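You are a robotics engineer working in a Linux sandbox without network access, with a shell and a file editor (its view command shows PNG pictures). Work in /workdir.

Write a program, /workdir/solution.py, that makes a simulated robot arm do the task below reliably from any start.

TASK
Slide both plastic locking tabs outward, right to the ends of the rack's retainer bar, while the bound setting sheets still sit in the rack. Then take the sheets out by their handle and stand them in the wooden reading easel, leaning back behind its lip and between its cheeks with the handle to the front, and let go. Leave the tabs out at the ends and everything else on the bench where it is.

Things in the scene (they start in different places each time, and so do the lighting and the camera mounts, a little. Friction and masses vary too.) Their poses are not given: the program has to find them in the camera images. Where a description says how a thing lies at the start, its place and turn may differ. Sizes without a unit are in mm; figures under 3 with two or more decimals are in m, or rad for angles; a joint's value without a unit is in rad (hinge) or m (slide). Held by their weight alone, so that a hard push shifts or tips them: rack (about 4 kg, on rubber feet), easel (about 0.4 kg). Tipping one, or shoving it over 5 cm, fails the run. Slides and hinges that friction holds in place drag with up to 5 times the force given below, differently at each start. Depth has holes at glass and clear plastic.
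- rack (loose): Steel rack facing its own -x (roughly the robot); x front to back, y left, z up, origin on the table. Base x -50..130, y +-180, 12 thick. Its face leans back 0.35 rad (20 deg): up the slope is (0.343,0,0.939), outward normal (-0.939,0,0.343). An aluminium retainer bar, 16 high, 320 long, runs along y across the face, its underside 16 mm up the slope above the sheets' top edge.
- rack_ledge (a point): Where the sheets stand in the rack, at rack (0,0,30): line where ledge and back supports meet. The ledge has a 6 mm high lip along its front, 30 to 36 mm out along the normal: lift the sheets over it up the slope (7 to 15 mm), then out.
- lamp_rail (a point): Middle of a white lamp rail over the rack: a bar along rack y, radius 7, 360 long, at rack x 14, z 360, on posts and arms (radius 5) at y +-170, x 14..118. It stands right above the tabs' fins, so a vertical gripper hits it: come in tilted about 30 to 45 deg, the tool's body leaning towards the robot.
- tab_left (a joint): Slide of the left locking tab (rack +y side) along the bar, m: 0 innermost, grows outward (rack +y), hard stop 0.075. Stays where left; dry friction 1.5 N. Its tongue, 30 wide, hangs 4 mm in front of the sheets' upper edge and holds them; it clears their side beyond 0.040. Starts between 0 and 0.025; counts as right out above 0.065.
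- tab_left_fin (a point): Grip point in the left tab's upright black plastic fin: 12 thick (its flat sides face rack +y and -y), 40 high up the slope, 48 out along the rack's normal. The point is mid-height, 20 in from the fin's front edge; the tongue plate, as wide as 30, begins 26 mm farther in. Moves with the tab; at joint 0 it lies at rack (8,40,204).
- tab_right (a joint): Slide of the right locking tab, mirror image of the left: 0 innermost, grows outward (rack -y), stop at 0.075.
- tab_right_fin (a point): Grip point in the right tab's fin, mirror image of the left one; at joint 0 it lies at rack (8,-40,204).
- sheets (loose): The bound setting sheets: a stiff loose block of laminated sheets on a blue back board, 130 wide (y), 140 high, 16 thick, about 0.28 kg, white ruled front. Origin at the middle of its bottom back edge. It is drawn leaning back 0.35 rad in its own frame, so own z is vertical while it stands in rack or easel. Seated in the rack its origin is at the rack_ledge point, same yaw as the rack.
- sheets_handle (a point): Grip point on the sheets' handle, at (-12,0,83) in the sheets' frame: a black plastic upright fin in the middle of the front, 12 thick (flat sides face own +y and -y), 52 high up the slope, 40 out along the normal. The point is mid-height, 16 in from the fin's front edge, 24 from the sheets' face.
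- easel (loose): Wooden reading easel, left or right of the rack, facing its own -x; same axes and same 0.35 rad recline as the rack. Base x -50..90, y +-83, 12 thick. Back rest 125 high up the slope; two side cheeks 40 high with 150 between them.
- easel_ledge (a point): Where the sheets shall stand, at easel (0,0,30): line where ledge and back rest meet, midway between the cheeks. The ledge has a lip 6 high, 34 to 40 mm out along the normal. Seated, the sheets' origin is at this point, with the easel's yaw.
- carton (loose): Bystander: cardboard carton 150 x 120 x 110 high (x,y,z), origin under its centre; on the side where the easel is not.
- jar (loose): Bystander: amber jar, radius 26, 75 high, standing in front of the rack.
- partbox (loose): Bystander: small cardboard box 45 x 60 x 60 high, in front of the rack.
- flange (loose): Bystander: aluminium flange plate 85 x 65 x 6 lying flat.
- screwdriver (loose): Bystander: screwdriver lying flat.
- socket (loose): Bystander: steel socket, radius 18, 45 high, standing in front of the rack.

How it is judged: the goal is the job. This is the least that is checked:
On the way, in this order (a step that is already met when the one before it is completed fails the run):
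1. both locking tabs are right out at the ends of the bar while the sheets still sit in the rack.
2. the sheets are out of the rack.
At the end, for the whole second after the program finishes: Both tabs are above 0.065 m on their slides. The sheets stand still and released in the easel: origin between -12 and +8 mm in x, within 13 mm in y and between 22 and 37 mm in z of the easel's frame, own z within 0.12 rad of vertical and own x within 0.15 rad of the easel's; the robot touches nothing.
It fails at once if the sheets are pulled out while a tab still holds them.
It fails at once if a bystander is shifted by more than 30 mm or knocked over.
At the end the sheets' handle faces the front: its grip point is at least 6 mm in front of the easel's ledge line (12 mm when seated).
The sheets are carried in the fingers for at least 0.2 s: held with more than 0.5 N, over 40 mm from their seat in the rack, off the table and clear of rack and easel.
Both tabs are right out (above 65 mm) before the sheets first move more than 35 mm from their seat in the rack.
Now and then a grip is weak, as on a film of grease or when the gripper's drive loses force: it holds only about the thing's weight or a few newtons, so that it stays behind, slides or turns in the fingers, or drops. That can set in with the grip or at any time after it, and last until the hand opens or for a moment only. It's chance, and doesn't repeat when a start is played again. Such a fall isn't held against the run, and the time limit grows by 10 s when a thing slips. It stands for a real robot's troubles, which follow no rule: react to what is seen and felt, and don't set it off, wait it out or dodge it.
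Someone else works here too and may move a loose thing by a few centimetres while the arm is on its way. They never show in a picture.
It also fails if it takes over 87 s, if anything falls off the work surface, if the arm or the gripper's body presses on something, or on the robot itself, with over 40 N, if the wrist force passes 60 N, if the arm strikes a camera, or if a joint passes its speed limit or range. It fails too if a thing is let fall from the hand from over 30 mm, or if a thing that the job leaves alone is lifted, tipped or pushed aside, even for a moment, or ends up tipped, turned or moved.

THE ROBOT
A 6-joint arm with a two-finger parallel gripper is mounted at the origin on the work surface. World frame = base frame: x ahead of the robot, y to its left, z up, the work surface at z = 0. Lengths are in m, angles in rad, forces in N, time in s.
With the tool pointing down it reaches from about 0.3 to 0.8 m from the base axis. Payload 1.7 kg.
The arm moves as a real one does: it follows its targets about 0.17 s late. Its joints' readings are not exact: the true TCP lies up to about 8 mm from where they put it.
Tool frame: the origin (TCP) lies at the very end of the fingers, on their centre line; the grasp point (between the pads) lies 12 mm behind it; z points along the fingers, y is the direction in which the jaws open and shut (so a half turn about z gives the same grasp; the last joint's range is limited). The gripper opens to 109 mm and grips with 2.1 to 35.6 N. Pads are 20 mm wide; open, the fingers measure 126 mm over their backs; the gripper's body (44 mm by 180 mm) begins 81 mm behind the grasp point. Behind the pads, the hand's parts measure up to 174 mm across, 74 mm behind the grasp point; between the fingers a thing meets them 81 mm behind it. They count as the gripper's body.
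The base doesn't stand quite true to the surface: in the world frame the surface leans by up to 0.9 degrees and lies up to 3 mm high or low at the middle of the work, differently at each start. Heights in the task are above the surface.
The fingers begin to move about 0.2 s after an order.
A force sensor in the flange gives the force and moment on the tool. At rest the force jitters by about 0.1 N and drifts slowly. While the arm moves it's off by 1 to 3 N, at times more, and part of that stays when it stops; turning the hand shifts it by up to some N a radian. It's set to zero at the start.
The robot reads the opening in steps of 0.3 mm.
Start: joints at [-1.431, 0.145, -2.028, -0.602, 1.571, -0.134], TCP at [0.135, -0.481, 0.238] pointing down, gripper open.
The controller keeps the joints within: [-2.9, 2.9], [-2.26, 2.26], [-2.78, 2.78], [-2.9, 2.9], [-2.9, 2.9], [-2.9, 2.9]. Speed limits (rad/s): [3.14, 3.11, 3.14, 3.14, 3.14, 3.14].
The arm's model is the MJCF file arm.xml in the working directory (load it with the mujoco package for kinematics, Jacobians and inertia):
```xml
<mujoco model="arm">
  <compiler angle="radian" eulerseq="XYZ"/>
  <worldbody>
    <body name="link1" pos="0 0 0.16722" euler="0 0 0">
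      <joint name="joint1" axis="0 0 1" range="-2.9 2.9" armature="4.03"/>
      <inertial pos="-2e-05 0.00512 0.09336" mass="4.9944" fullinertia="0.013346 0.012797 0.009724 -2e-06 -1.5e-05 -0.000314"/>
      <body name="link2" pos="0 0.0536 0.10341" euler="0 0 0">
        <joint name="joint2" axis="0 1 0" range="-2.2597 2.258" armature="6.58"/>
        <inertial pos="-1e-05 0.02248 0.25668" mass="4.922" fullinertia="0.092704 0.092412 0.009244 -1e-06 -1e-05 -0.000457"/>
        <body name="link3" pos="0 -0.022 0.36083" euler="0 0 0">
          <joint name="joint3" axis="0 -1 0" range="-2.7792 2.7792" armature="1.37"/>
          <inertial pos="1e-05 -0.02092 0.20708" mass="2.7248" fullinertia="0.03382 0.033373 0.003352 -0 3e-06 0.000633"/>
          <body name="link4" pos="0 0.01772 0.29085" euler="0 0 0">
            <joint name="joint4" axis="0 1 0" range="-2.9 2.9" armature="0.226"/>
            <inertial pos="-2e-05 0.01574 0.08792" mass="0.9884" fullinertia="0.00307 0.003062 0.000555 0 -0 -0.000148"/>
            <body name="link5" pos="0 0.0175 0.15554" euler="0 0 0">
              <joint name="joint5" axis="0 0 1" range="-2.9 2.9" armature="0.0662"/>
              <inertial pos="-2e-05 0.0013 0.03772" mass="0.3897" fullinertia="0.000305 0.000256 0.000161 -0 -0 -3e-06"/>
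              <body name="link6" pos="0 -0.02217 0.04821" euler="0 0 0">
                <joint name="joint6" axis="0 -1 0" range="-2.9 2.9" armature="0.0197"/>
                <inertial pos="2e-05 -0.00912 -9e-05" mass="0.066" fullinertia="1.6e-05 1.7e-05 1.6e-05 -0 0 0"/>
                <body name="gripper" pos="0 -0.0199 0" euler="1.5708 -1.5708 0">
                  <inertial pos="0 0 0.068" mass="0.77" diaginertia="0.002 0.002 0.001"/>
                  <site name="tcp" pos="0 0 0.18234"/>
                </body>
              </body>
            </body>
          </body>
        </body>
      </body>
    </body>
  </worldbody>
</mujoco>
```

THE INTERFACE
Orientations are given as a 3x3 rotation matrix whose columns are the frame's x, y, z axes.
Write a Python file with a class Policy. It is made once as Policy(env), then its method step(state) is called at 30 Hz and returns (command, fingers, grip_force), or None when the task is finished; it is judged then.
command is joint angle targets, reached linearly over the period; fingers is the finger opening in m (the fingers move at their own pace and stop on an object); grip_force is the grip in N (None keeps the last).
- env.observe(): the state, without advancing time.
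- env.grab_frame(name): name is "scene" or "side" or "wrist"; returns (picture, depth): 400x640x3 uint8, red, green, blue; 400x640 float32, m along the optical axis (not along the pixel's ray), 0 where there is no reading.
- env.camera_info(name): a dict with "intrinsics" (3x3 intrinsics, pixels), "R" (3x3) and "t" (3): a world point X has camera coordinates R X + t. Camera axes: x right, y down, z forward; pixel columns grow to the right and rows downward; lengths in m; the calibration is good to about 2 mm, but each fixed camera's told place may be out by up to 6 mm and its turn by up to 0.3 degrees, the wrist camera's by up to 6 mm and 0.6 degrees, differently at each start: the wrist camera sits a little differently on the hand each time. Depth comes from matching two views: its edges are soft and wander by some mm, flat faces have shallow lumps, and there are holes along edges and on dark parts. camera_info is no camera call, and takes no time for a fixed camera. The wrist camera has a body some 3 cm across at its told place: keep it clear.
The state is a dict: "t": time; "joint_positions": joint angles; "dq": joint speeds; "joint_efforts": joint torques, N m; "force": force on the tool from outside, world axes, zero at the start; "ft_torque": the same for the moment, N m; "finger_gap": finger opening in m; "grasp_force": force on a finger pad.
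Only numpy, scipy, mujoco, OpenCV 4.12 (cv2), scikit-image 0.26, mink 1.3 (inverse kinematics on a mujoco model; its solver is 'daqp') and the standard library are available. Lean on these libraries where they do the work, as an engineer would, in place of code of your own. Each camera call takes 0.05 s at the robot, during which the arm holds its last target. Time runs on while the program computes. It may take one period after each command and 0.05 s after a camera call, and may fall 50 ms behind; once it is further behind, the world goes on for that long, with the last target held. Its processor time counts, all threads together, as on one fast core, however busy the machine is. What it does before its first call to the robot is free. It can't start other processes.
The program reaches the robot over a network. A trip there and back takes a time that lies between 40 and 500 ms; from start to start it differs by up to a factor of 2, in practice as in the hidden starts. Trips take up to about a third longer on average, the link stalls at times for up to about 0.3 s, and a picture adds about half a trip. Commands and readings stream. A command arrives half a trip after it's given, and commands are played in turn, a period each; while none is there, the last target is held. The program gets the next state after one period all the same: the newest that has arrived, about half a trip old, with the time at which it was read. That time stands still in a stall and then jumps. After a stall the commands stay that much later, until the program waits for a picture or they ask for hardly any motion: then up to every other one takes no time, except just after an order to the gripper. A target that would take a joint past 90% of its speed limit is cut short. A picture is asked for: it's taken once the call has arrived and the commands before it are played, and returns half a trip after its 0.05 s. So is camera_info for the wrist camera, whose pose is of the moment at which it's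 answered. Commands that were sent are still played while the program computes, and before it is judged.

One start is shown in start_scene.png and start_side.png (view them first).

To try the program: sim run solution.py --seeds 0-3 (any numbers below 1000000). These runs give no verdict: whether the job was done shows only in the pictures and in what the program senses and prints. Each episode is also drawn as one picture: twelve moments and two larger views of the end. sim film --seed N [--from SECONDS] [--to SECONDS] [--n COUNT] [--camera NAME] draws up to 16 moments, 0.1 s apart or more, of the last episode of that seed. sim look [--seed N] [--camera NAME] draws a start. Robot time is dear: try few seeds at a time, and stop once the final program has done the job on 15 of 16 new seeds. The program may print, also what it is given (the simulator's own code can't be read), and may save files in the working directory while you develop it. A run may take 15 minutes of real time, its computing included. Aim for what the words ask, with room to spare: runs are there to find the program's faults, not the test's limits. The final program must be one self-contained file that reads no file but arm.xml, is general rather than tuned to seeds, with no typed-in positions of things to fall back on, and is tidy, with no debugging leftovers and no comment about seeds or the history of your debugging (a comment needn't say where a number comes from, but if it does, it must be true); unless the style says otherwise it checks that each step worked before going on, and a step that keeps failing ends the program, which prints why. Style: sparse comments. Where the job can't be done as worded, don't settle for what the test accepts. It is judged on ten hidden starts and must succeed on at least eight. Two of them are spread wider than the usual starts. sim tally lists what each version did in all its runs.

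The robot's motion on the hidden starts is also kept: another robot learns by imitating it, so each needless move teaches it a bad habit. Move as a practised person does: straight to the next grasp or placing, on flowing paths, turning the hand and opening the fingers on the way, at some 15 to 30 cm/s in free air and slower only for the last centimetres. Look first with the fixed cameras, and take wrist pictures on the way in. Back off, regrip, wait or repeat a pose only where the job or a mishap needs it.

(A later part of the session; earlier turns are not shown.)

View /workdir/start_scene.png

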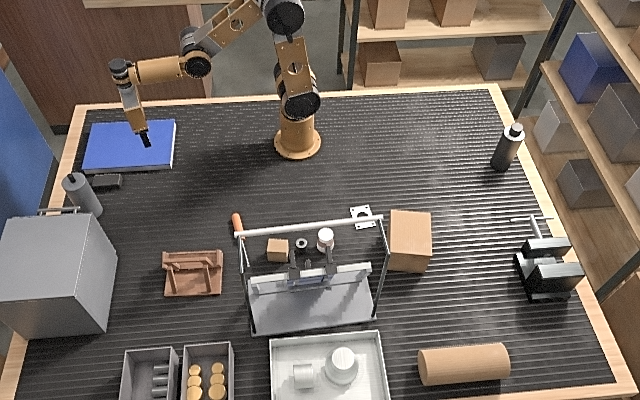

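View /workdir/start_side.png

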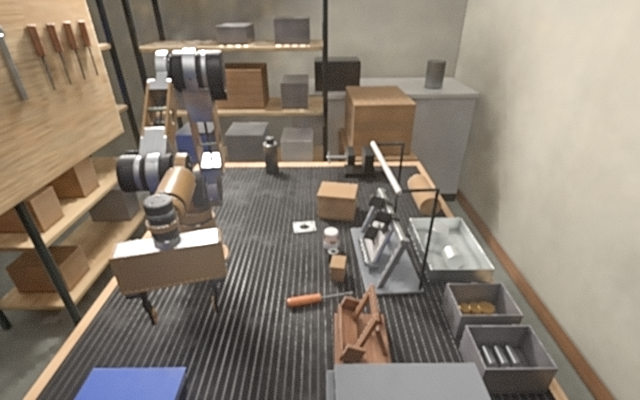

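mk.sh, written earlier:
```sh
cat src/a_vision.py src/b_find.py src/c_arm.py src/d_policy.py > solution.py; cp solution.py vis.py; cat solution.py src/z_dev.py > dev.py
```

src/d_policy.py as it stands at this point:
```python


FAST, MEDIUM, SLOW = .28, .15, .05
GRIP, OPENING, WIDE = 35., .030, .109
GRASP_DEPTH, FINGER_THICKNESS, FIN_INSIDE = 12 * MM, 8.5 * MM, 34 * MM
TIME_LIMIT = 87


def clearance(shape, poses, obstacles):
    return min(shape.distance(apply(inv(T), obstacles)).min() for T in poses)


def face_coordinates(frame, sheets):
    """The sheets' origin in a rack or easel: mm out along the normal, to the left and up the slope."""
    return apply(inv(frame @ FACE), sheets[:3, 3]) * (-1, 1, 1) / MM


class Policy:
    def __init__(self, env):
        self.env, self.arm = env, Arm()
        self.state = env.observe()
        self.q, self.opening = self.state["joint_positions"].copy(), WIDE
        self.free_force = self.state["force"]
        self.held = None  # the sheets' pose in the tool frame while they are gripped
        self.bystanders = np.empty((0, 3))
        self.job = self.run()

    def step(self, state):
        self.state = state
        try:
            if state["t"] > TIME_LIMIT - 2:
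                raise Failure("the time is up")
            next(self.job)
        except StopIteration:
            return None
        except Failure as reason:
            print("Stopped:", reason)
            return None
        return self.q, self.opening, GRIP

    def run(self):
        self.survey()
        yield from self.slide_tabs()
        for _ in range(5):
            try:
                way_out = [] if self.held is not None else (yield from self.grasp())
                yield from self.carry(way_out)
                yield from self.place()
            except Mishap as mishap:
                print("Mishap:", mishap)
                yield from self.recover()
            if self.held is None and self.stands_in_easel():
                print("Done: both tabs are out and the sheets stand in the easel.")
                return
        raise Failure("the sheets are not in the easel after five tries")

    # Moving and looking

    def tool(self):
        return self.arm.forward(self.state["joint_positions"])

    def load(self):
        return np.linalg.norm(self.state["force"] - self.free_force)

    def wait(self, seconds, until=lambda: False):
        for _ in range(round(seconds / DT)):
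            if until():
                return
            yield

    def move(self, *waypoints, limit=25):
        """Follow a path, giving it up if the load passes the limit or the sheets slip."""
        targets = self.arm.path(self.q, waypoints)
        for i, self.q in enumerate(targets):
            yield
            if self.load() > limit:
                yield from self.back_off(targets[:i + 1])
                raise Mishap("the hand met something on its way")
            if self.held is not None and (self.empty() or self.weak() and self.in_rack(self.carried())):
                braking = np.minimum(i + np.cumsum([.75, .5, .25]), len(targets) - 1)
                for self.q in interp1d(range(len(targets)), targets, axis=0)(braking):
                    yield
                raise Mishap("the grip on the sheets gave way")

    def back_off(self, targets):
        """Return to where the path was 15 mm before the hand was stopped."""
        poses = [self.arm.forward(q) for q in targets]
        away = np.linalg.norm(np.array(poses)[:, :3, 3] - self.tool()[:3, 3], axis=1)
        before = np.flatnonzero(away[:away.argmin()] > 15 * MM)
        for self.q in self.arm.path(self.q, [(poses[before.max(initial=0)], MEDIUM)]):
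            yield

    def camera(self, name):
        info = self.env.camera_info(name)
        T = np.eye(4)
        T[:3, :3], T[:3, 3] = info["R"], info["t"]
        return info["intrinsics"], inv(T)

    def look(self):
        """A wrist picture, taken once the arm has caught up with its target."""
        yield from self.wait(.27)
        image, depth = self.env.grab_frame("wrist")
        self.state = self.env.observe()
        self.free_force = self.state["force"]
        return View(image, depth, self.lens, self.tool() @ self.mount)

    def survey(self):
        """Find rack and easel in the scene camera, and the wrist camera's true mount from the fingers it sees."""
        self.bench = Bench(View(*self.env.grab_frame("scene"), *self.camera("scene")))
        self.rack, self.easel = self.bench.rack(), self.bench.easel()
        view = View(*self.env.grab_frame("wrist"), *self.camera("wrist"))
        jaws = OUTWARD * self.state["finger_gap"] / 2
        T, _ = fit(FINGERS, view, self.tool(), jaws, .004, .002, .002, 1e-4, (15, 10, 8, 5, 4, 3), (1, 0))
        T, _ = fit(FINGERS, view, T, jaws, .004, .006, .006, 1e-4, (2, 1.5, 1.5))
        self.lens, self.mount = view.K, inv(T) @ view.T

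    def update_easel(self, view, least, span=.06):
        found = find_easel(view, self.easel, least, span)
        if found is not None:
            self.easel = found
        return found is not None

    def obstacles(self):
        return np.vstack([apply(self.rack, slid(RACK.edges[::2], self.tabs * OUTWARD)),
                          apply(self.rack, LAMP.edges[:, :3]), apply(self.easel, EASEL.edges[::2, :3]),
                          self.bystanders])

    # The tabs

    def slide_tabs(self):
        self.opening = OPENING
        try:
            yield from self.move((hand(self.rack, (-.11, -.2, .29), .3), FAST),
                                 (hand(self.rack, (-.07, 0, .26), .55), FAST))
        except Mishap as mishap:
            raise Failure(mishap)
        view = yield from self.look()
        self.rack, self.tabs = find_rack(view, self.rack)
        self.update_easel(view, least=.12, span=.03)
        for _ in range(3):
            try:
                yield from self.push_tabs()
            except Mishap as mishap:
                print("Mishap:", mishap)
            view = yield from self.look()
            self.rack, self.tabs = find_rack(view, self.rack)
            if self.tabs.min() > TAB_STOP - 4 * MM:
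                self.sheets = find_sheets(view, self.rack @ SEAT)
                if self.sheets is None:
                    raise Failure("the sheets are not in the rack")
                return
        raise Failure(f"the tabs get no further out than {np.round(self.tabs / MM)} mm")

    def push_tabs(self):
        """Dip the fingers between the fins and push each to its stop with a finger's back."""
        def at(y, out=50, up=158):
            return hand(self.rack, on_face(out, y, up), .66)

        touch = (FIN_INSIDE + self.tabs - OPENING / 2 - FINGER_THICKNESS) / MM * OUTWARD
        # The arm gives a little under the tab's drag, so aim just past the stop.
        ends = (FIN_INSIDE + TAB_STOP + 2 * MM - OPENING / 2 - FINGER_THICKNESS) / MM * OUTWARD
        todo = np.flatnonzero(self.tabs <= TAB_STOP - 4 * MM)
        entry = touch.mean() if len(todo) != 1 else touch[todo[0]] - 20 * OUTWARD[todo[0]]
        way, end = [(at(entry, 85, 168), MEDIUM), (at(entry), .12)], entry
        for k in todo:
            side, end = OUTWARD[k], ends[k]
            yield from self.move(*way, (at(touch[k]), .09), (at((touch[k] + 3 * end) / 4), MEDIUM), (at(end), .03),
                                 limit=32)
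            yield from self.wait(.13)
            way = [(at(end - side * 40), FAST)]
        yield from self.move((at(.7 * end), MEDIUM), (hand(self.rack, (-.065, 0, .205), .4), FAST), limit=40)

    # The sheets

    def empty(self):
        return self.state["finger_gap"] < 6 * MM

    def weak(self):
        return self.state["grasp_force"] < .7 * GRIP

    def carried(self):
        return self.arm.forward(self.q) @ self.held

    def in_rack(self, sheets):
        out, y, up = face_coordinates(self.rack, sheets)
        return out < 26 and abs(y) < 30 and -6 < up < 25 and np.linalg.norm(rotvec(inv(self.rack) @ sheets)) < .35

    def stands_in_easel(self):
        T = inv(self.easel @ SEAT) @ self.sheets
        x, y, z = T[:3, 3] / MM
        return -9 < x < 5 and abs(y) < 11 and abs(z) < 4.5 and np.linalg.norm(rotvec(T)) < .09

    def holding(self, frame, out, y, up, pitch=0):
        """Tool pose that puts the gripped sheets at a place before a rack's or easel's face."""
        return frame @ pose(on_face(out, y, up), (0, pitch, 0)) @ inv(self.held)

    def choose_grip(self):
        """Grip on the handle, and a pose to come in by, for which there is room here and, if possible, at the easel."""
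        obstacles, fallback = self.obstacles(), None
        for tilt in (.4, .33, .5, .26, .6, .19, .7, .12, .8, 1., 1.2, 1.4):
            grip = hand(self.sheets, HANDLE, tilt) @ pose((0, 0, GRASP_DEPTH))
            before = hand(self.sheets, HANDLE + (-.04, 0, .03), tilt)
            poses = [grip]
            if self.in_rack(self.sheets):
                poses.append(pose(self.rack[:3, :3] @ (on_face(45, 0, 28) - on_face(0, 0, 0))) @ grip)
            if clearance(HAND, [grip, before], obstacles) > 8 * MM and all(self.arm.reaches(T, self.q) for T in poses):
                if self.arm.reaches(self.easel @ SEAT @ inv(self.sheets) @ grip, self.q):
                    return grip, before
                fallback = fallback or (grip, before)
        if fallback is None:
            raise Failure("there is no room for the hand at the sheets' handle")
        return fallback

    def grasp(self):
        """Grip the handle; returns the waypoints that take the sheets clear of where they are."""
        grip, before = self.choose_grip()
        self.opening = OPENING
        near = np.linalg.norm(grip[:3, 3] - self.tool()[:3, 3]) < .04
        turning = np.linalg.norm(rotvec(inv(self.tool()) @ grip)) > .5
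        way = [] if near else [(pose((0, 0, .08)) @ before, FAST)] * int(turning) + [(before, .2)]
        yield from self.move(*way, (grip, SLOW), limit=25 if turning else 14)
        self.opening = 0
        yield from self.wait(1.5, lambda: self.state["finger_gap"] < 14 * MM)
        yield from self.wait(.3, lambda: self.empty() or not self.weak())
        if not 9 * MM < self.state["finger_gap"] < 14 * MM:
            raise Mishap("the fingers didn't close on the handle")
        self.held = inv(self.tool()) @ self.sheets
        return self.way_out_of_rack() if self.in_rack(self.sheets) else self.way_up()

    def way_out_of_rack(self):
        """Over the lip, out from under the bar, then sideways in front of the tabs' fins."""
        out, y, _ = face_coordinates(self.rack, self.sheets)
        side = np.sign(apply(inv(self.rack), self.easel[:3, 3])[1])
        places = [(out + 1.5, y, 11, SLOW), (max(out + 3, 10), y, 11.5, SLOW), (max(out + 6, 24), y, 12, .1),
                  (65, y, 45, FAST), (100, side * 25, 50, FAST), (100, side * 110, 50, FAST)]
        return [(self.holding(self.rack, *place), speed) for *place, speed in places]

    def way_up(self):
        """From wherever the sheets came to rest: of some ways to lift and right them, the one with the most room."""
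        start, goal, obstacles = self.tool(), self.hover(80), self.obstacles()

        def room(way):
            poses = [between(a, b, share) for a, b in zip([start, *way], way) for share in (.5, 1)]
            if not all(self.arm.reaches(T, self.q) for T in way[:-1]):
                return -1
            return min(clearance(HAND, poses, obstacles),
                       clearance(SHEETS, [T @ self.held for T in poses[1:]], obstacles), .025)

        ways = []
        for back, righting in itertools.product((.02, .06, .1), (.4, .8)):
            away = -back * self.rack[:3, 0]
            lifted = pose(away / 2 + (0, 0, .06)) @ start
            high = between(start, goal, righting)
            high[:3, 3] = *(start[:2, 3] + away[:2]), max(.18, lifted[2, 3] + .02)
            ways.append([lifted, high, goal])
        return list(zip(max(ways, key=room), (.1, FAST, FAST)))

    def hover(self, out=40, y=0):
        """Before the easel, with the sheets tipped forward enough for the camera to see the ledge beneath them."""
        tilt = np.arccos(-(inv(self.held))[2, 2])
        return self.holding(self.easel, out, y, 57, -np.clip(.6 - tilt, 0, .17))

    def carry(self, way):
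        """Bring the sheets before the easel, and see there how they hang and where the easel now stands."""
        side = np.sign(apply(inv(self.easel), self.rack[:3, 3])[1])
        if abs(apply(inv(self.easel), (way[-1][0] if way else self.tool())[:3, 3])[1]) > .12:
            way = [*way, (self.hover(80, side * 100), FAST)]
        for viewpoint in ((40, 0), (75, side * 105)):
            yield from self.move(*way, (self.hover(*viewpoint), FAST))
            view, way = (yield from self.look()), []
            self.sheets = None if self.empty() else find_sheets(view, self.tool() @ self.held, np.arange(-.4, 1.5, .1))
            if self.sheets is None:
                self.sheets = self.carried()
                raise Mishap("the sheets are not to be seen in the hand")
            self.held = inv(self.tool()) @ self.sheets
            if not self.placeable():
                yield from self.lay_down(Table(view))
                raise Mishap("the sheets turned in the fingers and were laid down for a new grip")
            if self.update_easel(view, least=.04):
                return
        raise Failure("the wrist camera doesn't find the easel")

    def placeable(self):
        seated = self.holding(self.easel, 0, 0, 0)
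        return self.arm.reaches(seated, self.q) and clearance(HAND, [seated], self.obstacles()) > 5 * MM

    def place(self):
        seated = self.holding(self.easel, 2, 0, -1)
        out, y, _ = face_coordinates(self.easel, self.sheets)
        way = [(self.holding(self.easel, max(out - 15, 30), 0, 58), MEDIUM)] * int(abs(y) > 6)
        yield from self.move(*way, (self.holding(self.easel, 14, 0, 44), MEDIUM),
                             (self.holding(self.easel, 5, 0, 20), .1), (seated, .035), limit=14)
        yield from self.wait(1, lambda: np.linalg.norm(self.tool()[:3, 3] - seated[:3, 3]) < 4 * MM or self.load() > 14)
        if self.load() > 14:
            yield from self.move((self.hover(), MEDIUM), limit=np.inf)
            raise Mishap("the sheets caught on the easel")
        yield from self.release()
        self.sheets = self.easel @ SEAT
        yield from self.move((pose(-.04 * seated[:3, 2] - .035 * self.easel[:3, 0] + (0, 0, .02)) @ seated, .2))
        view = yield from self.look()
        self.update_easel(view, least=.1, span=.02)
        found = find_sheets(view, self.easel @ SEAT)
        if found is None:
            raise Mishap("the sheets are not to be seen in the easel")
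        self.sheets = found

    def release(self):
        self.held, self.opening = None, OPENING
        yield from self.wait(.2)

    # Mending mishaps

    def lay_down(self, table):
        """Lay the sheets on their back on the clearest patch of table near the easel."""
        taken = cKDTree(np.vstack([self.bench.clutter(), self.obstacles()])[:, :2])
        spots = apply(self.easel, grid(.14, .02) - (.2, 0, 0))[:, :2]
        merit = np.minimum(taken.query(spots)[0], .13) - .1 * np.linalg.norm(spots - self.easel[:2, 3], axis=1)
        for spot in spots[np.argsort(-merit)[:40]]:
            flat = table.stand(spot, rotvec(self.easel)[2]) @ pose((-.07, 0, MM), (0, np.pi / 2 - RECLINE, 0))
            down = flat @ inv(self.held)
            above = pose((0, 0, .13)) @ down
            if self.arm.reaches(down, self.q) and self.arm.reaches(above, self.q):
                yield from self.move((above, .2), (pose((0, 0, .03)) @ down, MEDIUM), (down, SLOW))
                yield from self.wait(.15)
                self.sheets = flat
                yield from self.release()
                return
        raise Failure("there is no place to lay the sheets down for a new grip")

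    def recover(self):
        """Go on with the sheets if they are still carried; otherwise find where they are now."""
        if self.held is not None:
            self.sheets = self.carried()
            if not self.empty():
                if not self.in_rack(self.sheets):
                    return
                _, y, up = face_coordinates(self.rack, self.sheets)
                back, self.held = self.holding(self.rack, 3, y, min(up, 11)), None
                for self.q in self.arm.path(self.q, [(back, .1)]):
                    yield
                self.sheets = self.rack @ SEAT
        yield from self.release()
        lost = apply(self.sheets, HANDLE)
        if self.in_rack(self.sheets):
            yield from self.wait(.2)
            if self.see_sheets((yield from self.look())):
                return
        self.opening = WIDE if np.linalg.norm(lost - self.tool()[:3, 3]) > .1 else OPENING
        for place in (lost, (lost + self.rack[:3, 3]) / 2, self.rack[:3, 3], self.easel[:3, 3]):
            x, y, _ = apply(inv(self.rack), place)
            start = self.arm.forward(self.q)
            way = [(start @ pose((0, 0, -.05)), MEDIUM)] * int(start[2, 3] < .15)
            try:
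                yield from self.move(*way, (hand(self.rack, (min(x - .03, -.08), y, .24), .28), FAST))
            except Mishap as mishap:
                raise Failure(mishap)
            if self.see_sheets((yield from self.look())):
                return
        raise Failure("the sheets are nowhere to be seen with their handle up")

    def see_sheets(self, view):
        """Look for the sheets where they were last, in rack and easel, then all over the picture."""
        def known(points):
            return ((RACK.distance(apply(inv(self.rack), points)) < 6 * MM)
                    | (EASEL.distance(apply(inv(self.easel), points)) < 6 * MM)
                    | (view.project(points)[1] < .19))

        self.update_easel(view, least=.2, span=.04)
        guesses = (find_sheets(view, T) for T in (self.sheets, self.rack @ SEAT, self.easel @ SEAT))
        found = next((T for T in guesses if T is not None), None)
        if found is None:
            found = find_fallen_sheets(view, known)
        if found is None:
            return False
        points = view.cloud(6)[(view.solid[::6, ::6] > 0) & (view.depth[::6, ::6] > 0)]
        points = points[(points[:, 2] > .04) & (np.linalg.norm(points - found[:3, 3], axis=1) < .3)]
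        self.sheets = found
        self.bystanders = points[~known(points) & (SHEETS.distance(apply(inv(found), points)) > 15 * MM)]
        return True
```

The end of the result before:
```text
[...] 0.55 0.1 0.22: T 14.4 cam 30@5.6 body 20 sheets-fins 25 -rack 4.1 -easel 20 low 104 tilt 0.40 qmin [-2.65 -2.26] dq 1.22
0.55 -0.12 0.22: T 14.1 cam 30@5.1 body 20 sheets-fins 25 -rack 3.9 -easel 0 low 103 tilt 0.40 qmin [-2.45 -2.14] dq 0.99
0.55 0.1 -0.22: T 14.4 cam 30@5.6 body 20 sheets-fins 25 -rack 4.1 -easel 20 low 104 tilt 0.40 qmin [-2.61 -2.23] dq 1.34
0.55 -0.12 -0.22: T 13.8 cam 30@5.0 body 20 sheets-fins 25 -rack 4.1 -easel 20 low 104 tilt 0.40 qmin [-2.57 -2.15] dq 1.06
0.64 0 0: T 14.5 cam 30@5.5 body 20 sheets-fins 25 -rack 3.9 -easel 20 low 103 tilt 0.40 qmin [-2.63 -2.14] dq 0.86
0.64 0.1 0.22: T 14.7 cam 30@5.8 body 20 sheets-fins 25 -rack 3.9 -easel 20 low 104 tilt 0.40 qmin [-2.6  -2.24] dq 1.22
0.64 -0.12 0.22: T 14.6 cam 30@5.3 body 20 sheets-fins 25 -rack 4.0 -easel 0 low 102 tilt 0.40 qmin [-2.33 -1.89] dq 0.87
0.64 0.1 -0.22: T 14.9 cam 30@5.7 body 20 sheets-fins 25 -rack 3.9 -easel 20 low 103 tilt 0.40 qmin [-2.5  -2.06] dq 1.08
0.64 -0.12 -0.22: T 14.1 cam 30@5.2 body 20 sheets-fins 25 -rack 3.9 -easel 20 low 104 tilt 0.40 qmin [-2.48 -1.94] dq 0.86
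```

```bash
cd /workdir; python - <<'E'
s=open('src/d_policy.py').read()
s=s.replace("(100, side * 110, 50, FAST)","(105, side * 85, 50, FAST)")
a=s.index("        side = np.sign(apply(inv(self.easel), self.rack"); b=s.index("        for viewpoint in")
s=s[:a]+'''        side = np.sign(apply(inv(self.easel), self.rack[:3, 3])[1])
        beside = apply(inv(self.easel), (way[-1][0] if way else self.tool())[:3, 3])[1] / MM
        way = [*way, *((self.hover(out, np.sign(beside) * y), FAST) for out, y in ((85, 170), (70, 70))
                       if abs(beside) > y + 25)]
'''+s[b:]
open('src/d_policy.py','w').write(s)
E
sh mk.sh; python kin.py; sim run dev.py --seeds 2,7,9,10 | grep -v drawn
```

```text
0.43 0 0: T 14.0 cam 7@5.5 body 19 sheets-fins 25 -rack 4.1 -easel 20 low 102 tilt 0.19 qmin [-2.75 -2.65] dq 1.50
0.43 0.1 0.22: T 14.7 cam 19@11.5 body 19 sheets-fins 0 -rack 4.0 -easel 20 low 101 tilt 0.26 qmin [-2.75 -2.65] dq 1.62
0.43 -0.12 0.22: T 13.8 cam -4@4.3 body 20 sheets-fins 27 -rack 4.1 -easel 21 low 102 tilt 0.40 qmin [-2.75 -2.26] dq 1.50
0.43 0.1 -0.22: T 14.4 cam -5@6.8 body 19 sheets-fins 27 -rack 4.1 -easel 21 low 101 tilt 0.33 qmin [-2.75 -2.61] dq 1.79
0.43 -0.12 -0.22: T 14.1 cam 25@7.9 body 19 sheets-fins 23 -rack 3.9 -easel 21 low 103 tilt 0.26 qmin [-2.75 -2.65] dq 1.77
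0.45 0 0: T 14.5 cam 26@8.3 body 19 sheets-fins 19 -rack 4.1 -easel 20 low 98 tilt 0.33 qmin [-2.75 -2.62] dq 1.74
0.45 0.1 0.22: T 15.0 cam 30@5.6 body 20 sheets-fins 0 -rack 4.1 -easel 21 low 99 tilt 0.40 qmin [-2.75 -2.56] dq 1.62
0.45 -0.12 0.22: T 13.9 cam 12@4.4 body 20 sheets-fins 27 -rack 4.0 -easel 20 low 104 tilt 0.40 qmin [-2.75 -2.37] dq 1.50
0.45 0.1 -0.22: T 14.2 cam 17@6.6 body 20 sheets-fins 27 -rack 4.1 -easel 20 low 102 tilt 0.40 qmin [-2.75 -2.65] dq 1.52
0.45 -0.12 -0.22: T 14.2 cam 30@4.9 body 20 sheets-fins 18 -rack 4.0 -easel 21 low 100 tilt 0.40 qmin [-2.75 -2.53] dq 1.60
0.48 0 0: T 14.3 cam 30@5.2 body 20 sheets-fins 21 -rack 4.1 -easel 20 low 102 tilt 0.40 qmin [-2.75 -2.46] dq 1.61
0.48 0.1 0.22: T 14.3 cam 30@5.5 body 20 sheets-fins 0 -rack 4.1 -easel 20 low 102 tilt 0.40 qmin [-2.75 -2.41] dq 1.49
0.48 -0.12 0.22: T 14.0 cam 30@4.9 body 20 sheets-fins 27 -rack 3.9 -easel 20 low 104 tilt 0.40 qmin [-2.69 -2.39] dq 1.35
0.48 0.1 -0.22: T 14.3 cam 30@5.5 body 20 sheets-fins 27 -rack 4.1 -easel 20 low 102 tilt 0.40 qmin [-2.74 -2.53] dq 1.51
0.48 -0.12 -0.22: T 13.8 cam 30@4.8 body 20 sheets-fins 25 -rack 4.0 -easel 20 low 104 tilt 0.40 qmin [-2.75 -2.39] dq 1.43
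0.55 0 0: T 14.5 cam 30@5.3 body 20 sheets-fins 27 -rack 3.9 -easel 20 low 104 tilt 0.40 qmin [-2.75 -2.29] dq 1.63
0.55 0.1 0.22: T 14.4 cam 30@5.6 body 20 sheets-fins 27 -rack 4.1 -easel 20 low 102 tilt 0.40 qmin [-2.68 -2.38] dq 1.49
0.55 -0.12 0.22: T 13.9 cam 30@5.1 body 20 sheets-fins 27 -rack 4.1 -easel 0 low 104 tilt 0.40 qmin [-2.45 -2.14] dq 0.99
0.55 0.1 -0.22: T 14.5 cam 30@5.6 body 20 sheets-fins 27 -rack 3.9 -easel 21 low 104 tilt 0.40 qmin [-2.69 -2.34] dq 1.50
0.55 -0.12 -0.22: T 13.9 cam 30@5.0 body 20 sheets-fins 27 -rack 3.9 -easel 21 low 104 tilt 0.40 qmin [-2.7  -2.23] dq 1.07
0.64 0 0: T 15.0 cam 30@5.5 body 20 sheets-fins 27 -rack 4.0 -easel 20 low 103 tilt 0.40 qmin [-2.75 -2.29] dq 1.63
0.64 0.1 0.22: T 14.7 cam 30@5.8 body 20 sheets-fins 27 -rack 3.9 -easel 21 low 104 tilt 0.40 qmin [-2.67 -2.38] dq 1.40
0.64 -0.12 0.22: T 14.4 cam 30@5.3 body 20 sheets-fins 27 -rack 3.9 -easel 0 low 103 tilt 0.40 qmin [-2.3  -1.89] dq 0.87
0.64 0.1 -0.22: T 15.0 cam 30@5.7 body 20 sheets-fins 27 -rack 4.0 -easel 20 low 103 tilt 0.40 qmin [-2.68 -2.34] dq 1.21
0.64 -0.12 -0.22: T 14.4 cam 30@5.2 body 20 sheets-fins 27 -rack 3.9 -easel 20 low 103 tilt 0.40 qmin [-2.66 -2.19] dq 1.03
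seed 2: ran (21.69 s, 0.56 s of it while the program computed)
  peaks (forces smoothed over 0.04 s; joint_speed as a share of its limit): {'wrist_N': 11.31, 'joint_speed': 0.42}; upsets: ['easel was moved 19 mm at 14.0 s']
  printed:
    data/run_483_-104.pkl
    0.0 R [ 482.6 -103.7    0.5] [ 0.7 -0.1 -5.7] [] E [ 420.3 -423.2   -3.6] [ 0.7 -0.1 -5.7] S/E None
    3.5 R [ 485.6 -109.3    1.2] [ 0.7 -0.7 -8. ] [15.  21.5] E [ 413.1 -445.3   -3.8] [ 0.7 -0.6 -9.3] S/E None
    9.0 R [ 485.1 -109.3    1.5] [ 0.6 -0.7 -7.9] [74.5 75.5] E [ 413.1 -445.3   -3.8] [ 0.7 -0.6 -9.3] S/E [ 17.  342.9  29.7] [ 0.  -0.3  1.3]
    14.4 R [ 485.1 -109.3    1.5] [ 0.6 -0.7 -7.9] [74.5 75.5] E [ 413.1 -445.3   -3.8] [ 0.7 -0.6 -9.3] S/E [-18.3   0.5  97.9] [-0.1 -9.7 -0.2]
    16.0 R [ 485.1 -109.3    1.5] [ 0.6 -0.7 -7.9] [74.5 75.5] E [ 431.8 -456.8   -0.9] [ 0.4 -0.6 -9.1] S/E [-70.9 112.5 106.9] [ 0.3 -9.6 -0.2]
    Done: both tabs are out and the sheets stand in the easel.
    19.9 R [ 485.1 -109.3    1.5] [ 0.6 -0.7 -7.9] [74.5 75.5] E [ 431.7 -455.9   -1.9] [ 0.4 -0.6 -9. ] S/E [-0.9 -1.2 29.5] [0.  0.3 0.1]
seed 7: ran (19.51 s, 0.59 s of it while the program computed)
  peaks (forces smoothed over 0.04 s; joint_speed as a share of its limit): {'wrist_N': 17.81, 'joint_speed': 0.45}
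  printed:
    data/run_472_38.pkl
    0.0 R [471.7  38.1  -3.2] [ 0.7 -0.1 -5.7] [] E [409.7 370.7   0.5] [ 0.7 -0.2  0. ] S/E None
    3.6 R [484.6  28.6   5. ] [ 0.9 -0.6 -5.5] [-0.2 21.8] E [421.3 362.4   8.4] [ 1.  -0.7 -5.5] S/E None
    9.3 R [483.7  28.5   4.8] [ 1.  -0.5 -5.3] [75.3 76.4] E [421.3 362.4   8.4] [ 1.  -0.7 -5.5] S/E [  94.8 -326.9   30. ] [-0.1 -0.   0.2]
    14.9 R [483.7  28.5   4.8] [ 1.  -0.5 -5.3] [75.3 76.4] E [417.9 362.8   7.4] [ 1.3 -0.3 -5.8] S/E [-15.7  -0.   99.8] [ -0.2 -10.1   0.2]
    Done: both tabs are out and the sheets stand in the easel.
    17.8 R [483.7  28.5   4.8] [ 1.  -0.5 -5.3] [75.3 76.4] E [418.  361.1   7.8] [ 1.3 -0.3 -5.8] S/E [ 0.4  1.9 29.9] [-0.  -0.1  0.1]
seed 9: ran (19.09 s, 0.48 s of it while the program computed)
  peaks (forces smoothed over 0.04 s; joint_speed as a share of its limit): {'wrist_N': 11.53, 'joint_speed': 0.43}; upsets: ['easel was moved 22 mm at 14.1 s']
  printed:
    data/run_594_-6.pkl
    0.0 R [594.   -5.7   2.1] [-0.   0.3  5.7] [] E [ 440.2 -340.2    3.3] [-0.1  0.3 -8.6] S/E None
    3.8 R [593.2 -15.    2.3] [-0.  -0.4  3.9] [24.   3.4] E [ 440.2 -340.2    3.3] [-0.1  0.3 -8.6] S/E None
    9.2 R [592.4 -15.3   2.4] [-0.1 -0.3  4. ] [74.8 75.1] E [ 440.2 -340.2    3.3] [-0.1  0.3 -8.6] S/E [101.1 344.   29.3] [-0.  -0.5 12.7]
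    14.5 R [592.4 -15.3   2.4] [-0.1 -0.3  4. ] [74.8 75.1] E [ 421.3 -357.9    4.6] [ -0.4  -0.3 -10.6] S/E [-2.3 21.5 96.5] [ 0.5 -9.3  1.8]
    Done: both tabs are out and the sheets stand in the easel.
    17.4 R [592.4 -15.3   2.4] [-0.1 -0.3  4. ] [74.8 75.1] E [ 421.  -358.1    6. ] [ -0.5  -0.3 -10.8] S/E [ 0.  -0.7 29. ] [ 0.1 -0.1  0.1]
seed 10: ran (19.4 s, 0.57 s of it while the program computed)
  peaks (forces smoothed over 0.04 s; joint_speed as a share of its limit): {'wrist_N': 14.89, 'joint_speed': 0.42}
  printed:
    data/run_531_-18.pkl
    0.0 R [531.3 -18.1   8. ] [ 0.4  0.2 -5.7] [] E [411.5 362.9  10.8] [ 0.4  0.2 -2.9] S/E None
    3.6 R [526.4 -25.8   3.1] [ 0.7 -0.1 -6.7] [ 5.9 10.4] E [411.5 362.9  10.8] [ 0.4  0.2 -2.9] S/E None
    9.2 R [525.3 -26.1   3.6] [ 0.7  0.1 -6.6] [74.7 73.8] E [411.5 362.9  10.8] [ 0.4  0.2 -2.9] S/E [ 133.5 -383.7   24.7] [ 0.3 -0.4 -3.7]
    14.9 R [525.3 -26.1   3.6] [ 0.7  0.1 -6.6] [74.7 73.8] E [403.2 360.1   5.4] [ 1.1  0.4 -4.1] S/E [-11.3   3.7 103.5] [-0.5 -9.9  1.3]
    Done: both tabs are out and the sheets stand in the easel.
    17.7 R [525.3 -26.1   3.6] [ 0.7  0.1 -6.6] [74.7 73.8] E [403.1 359.2   6.2] [ 1.1  0.4 -4.3] S/E [ 0.2  1.3 29.8] [-0.   0.   0.1]
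4 run
```

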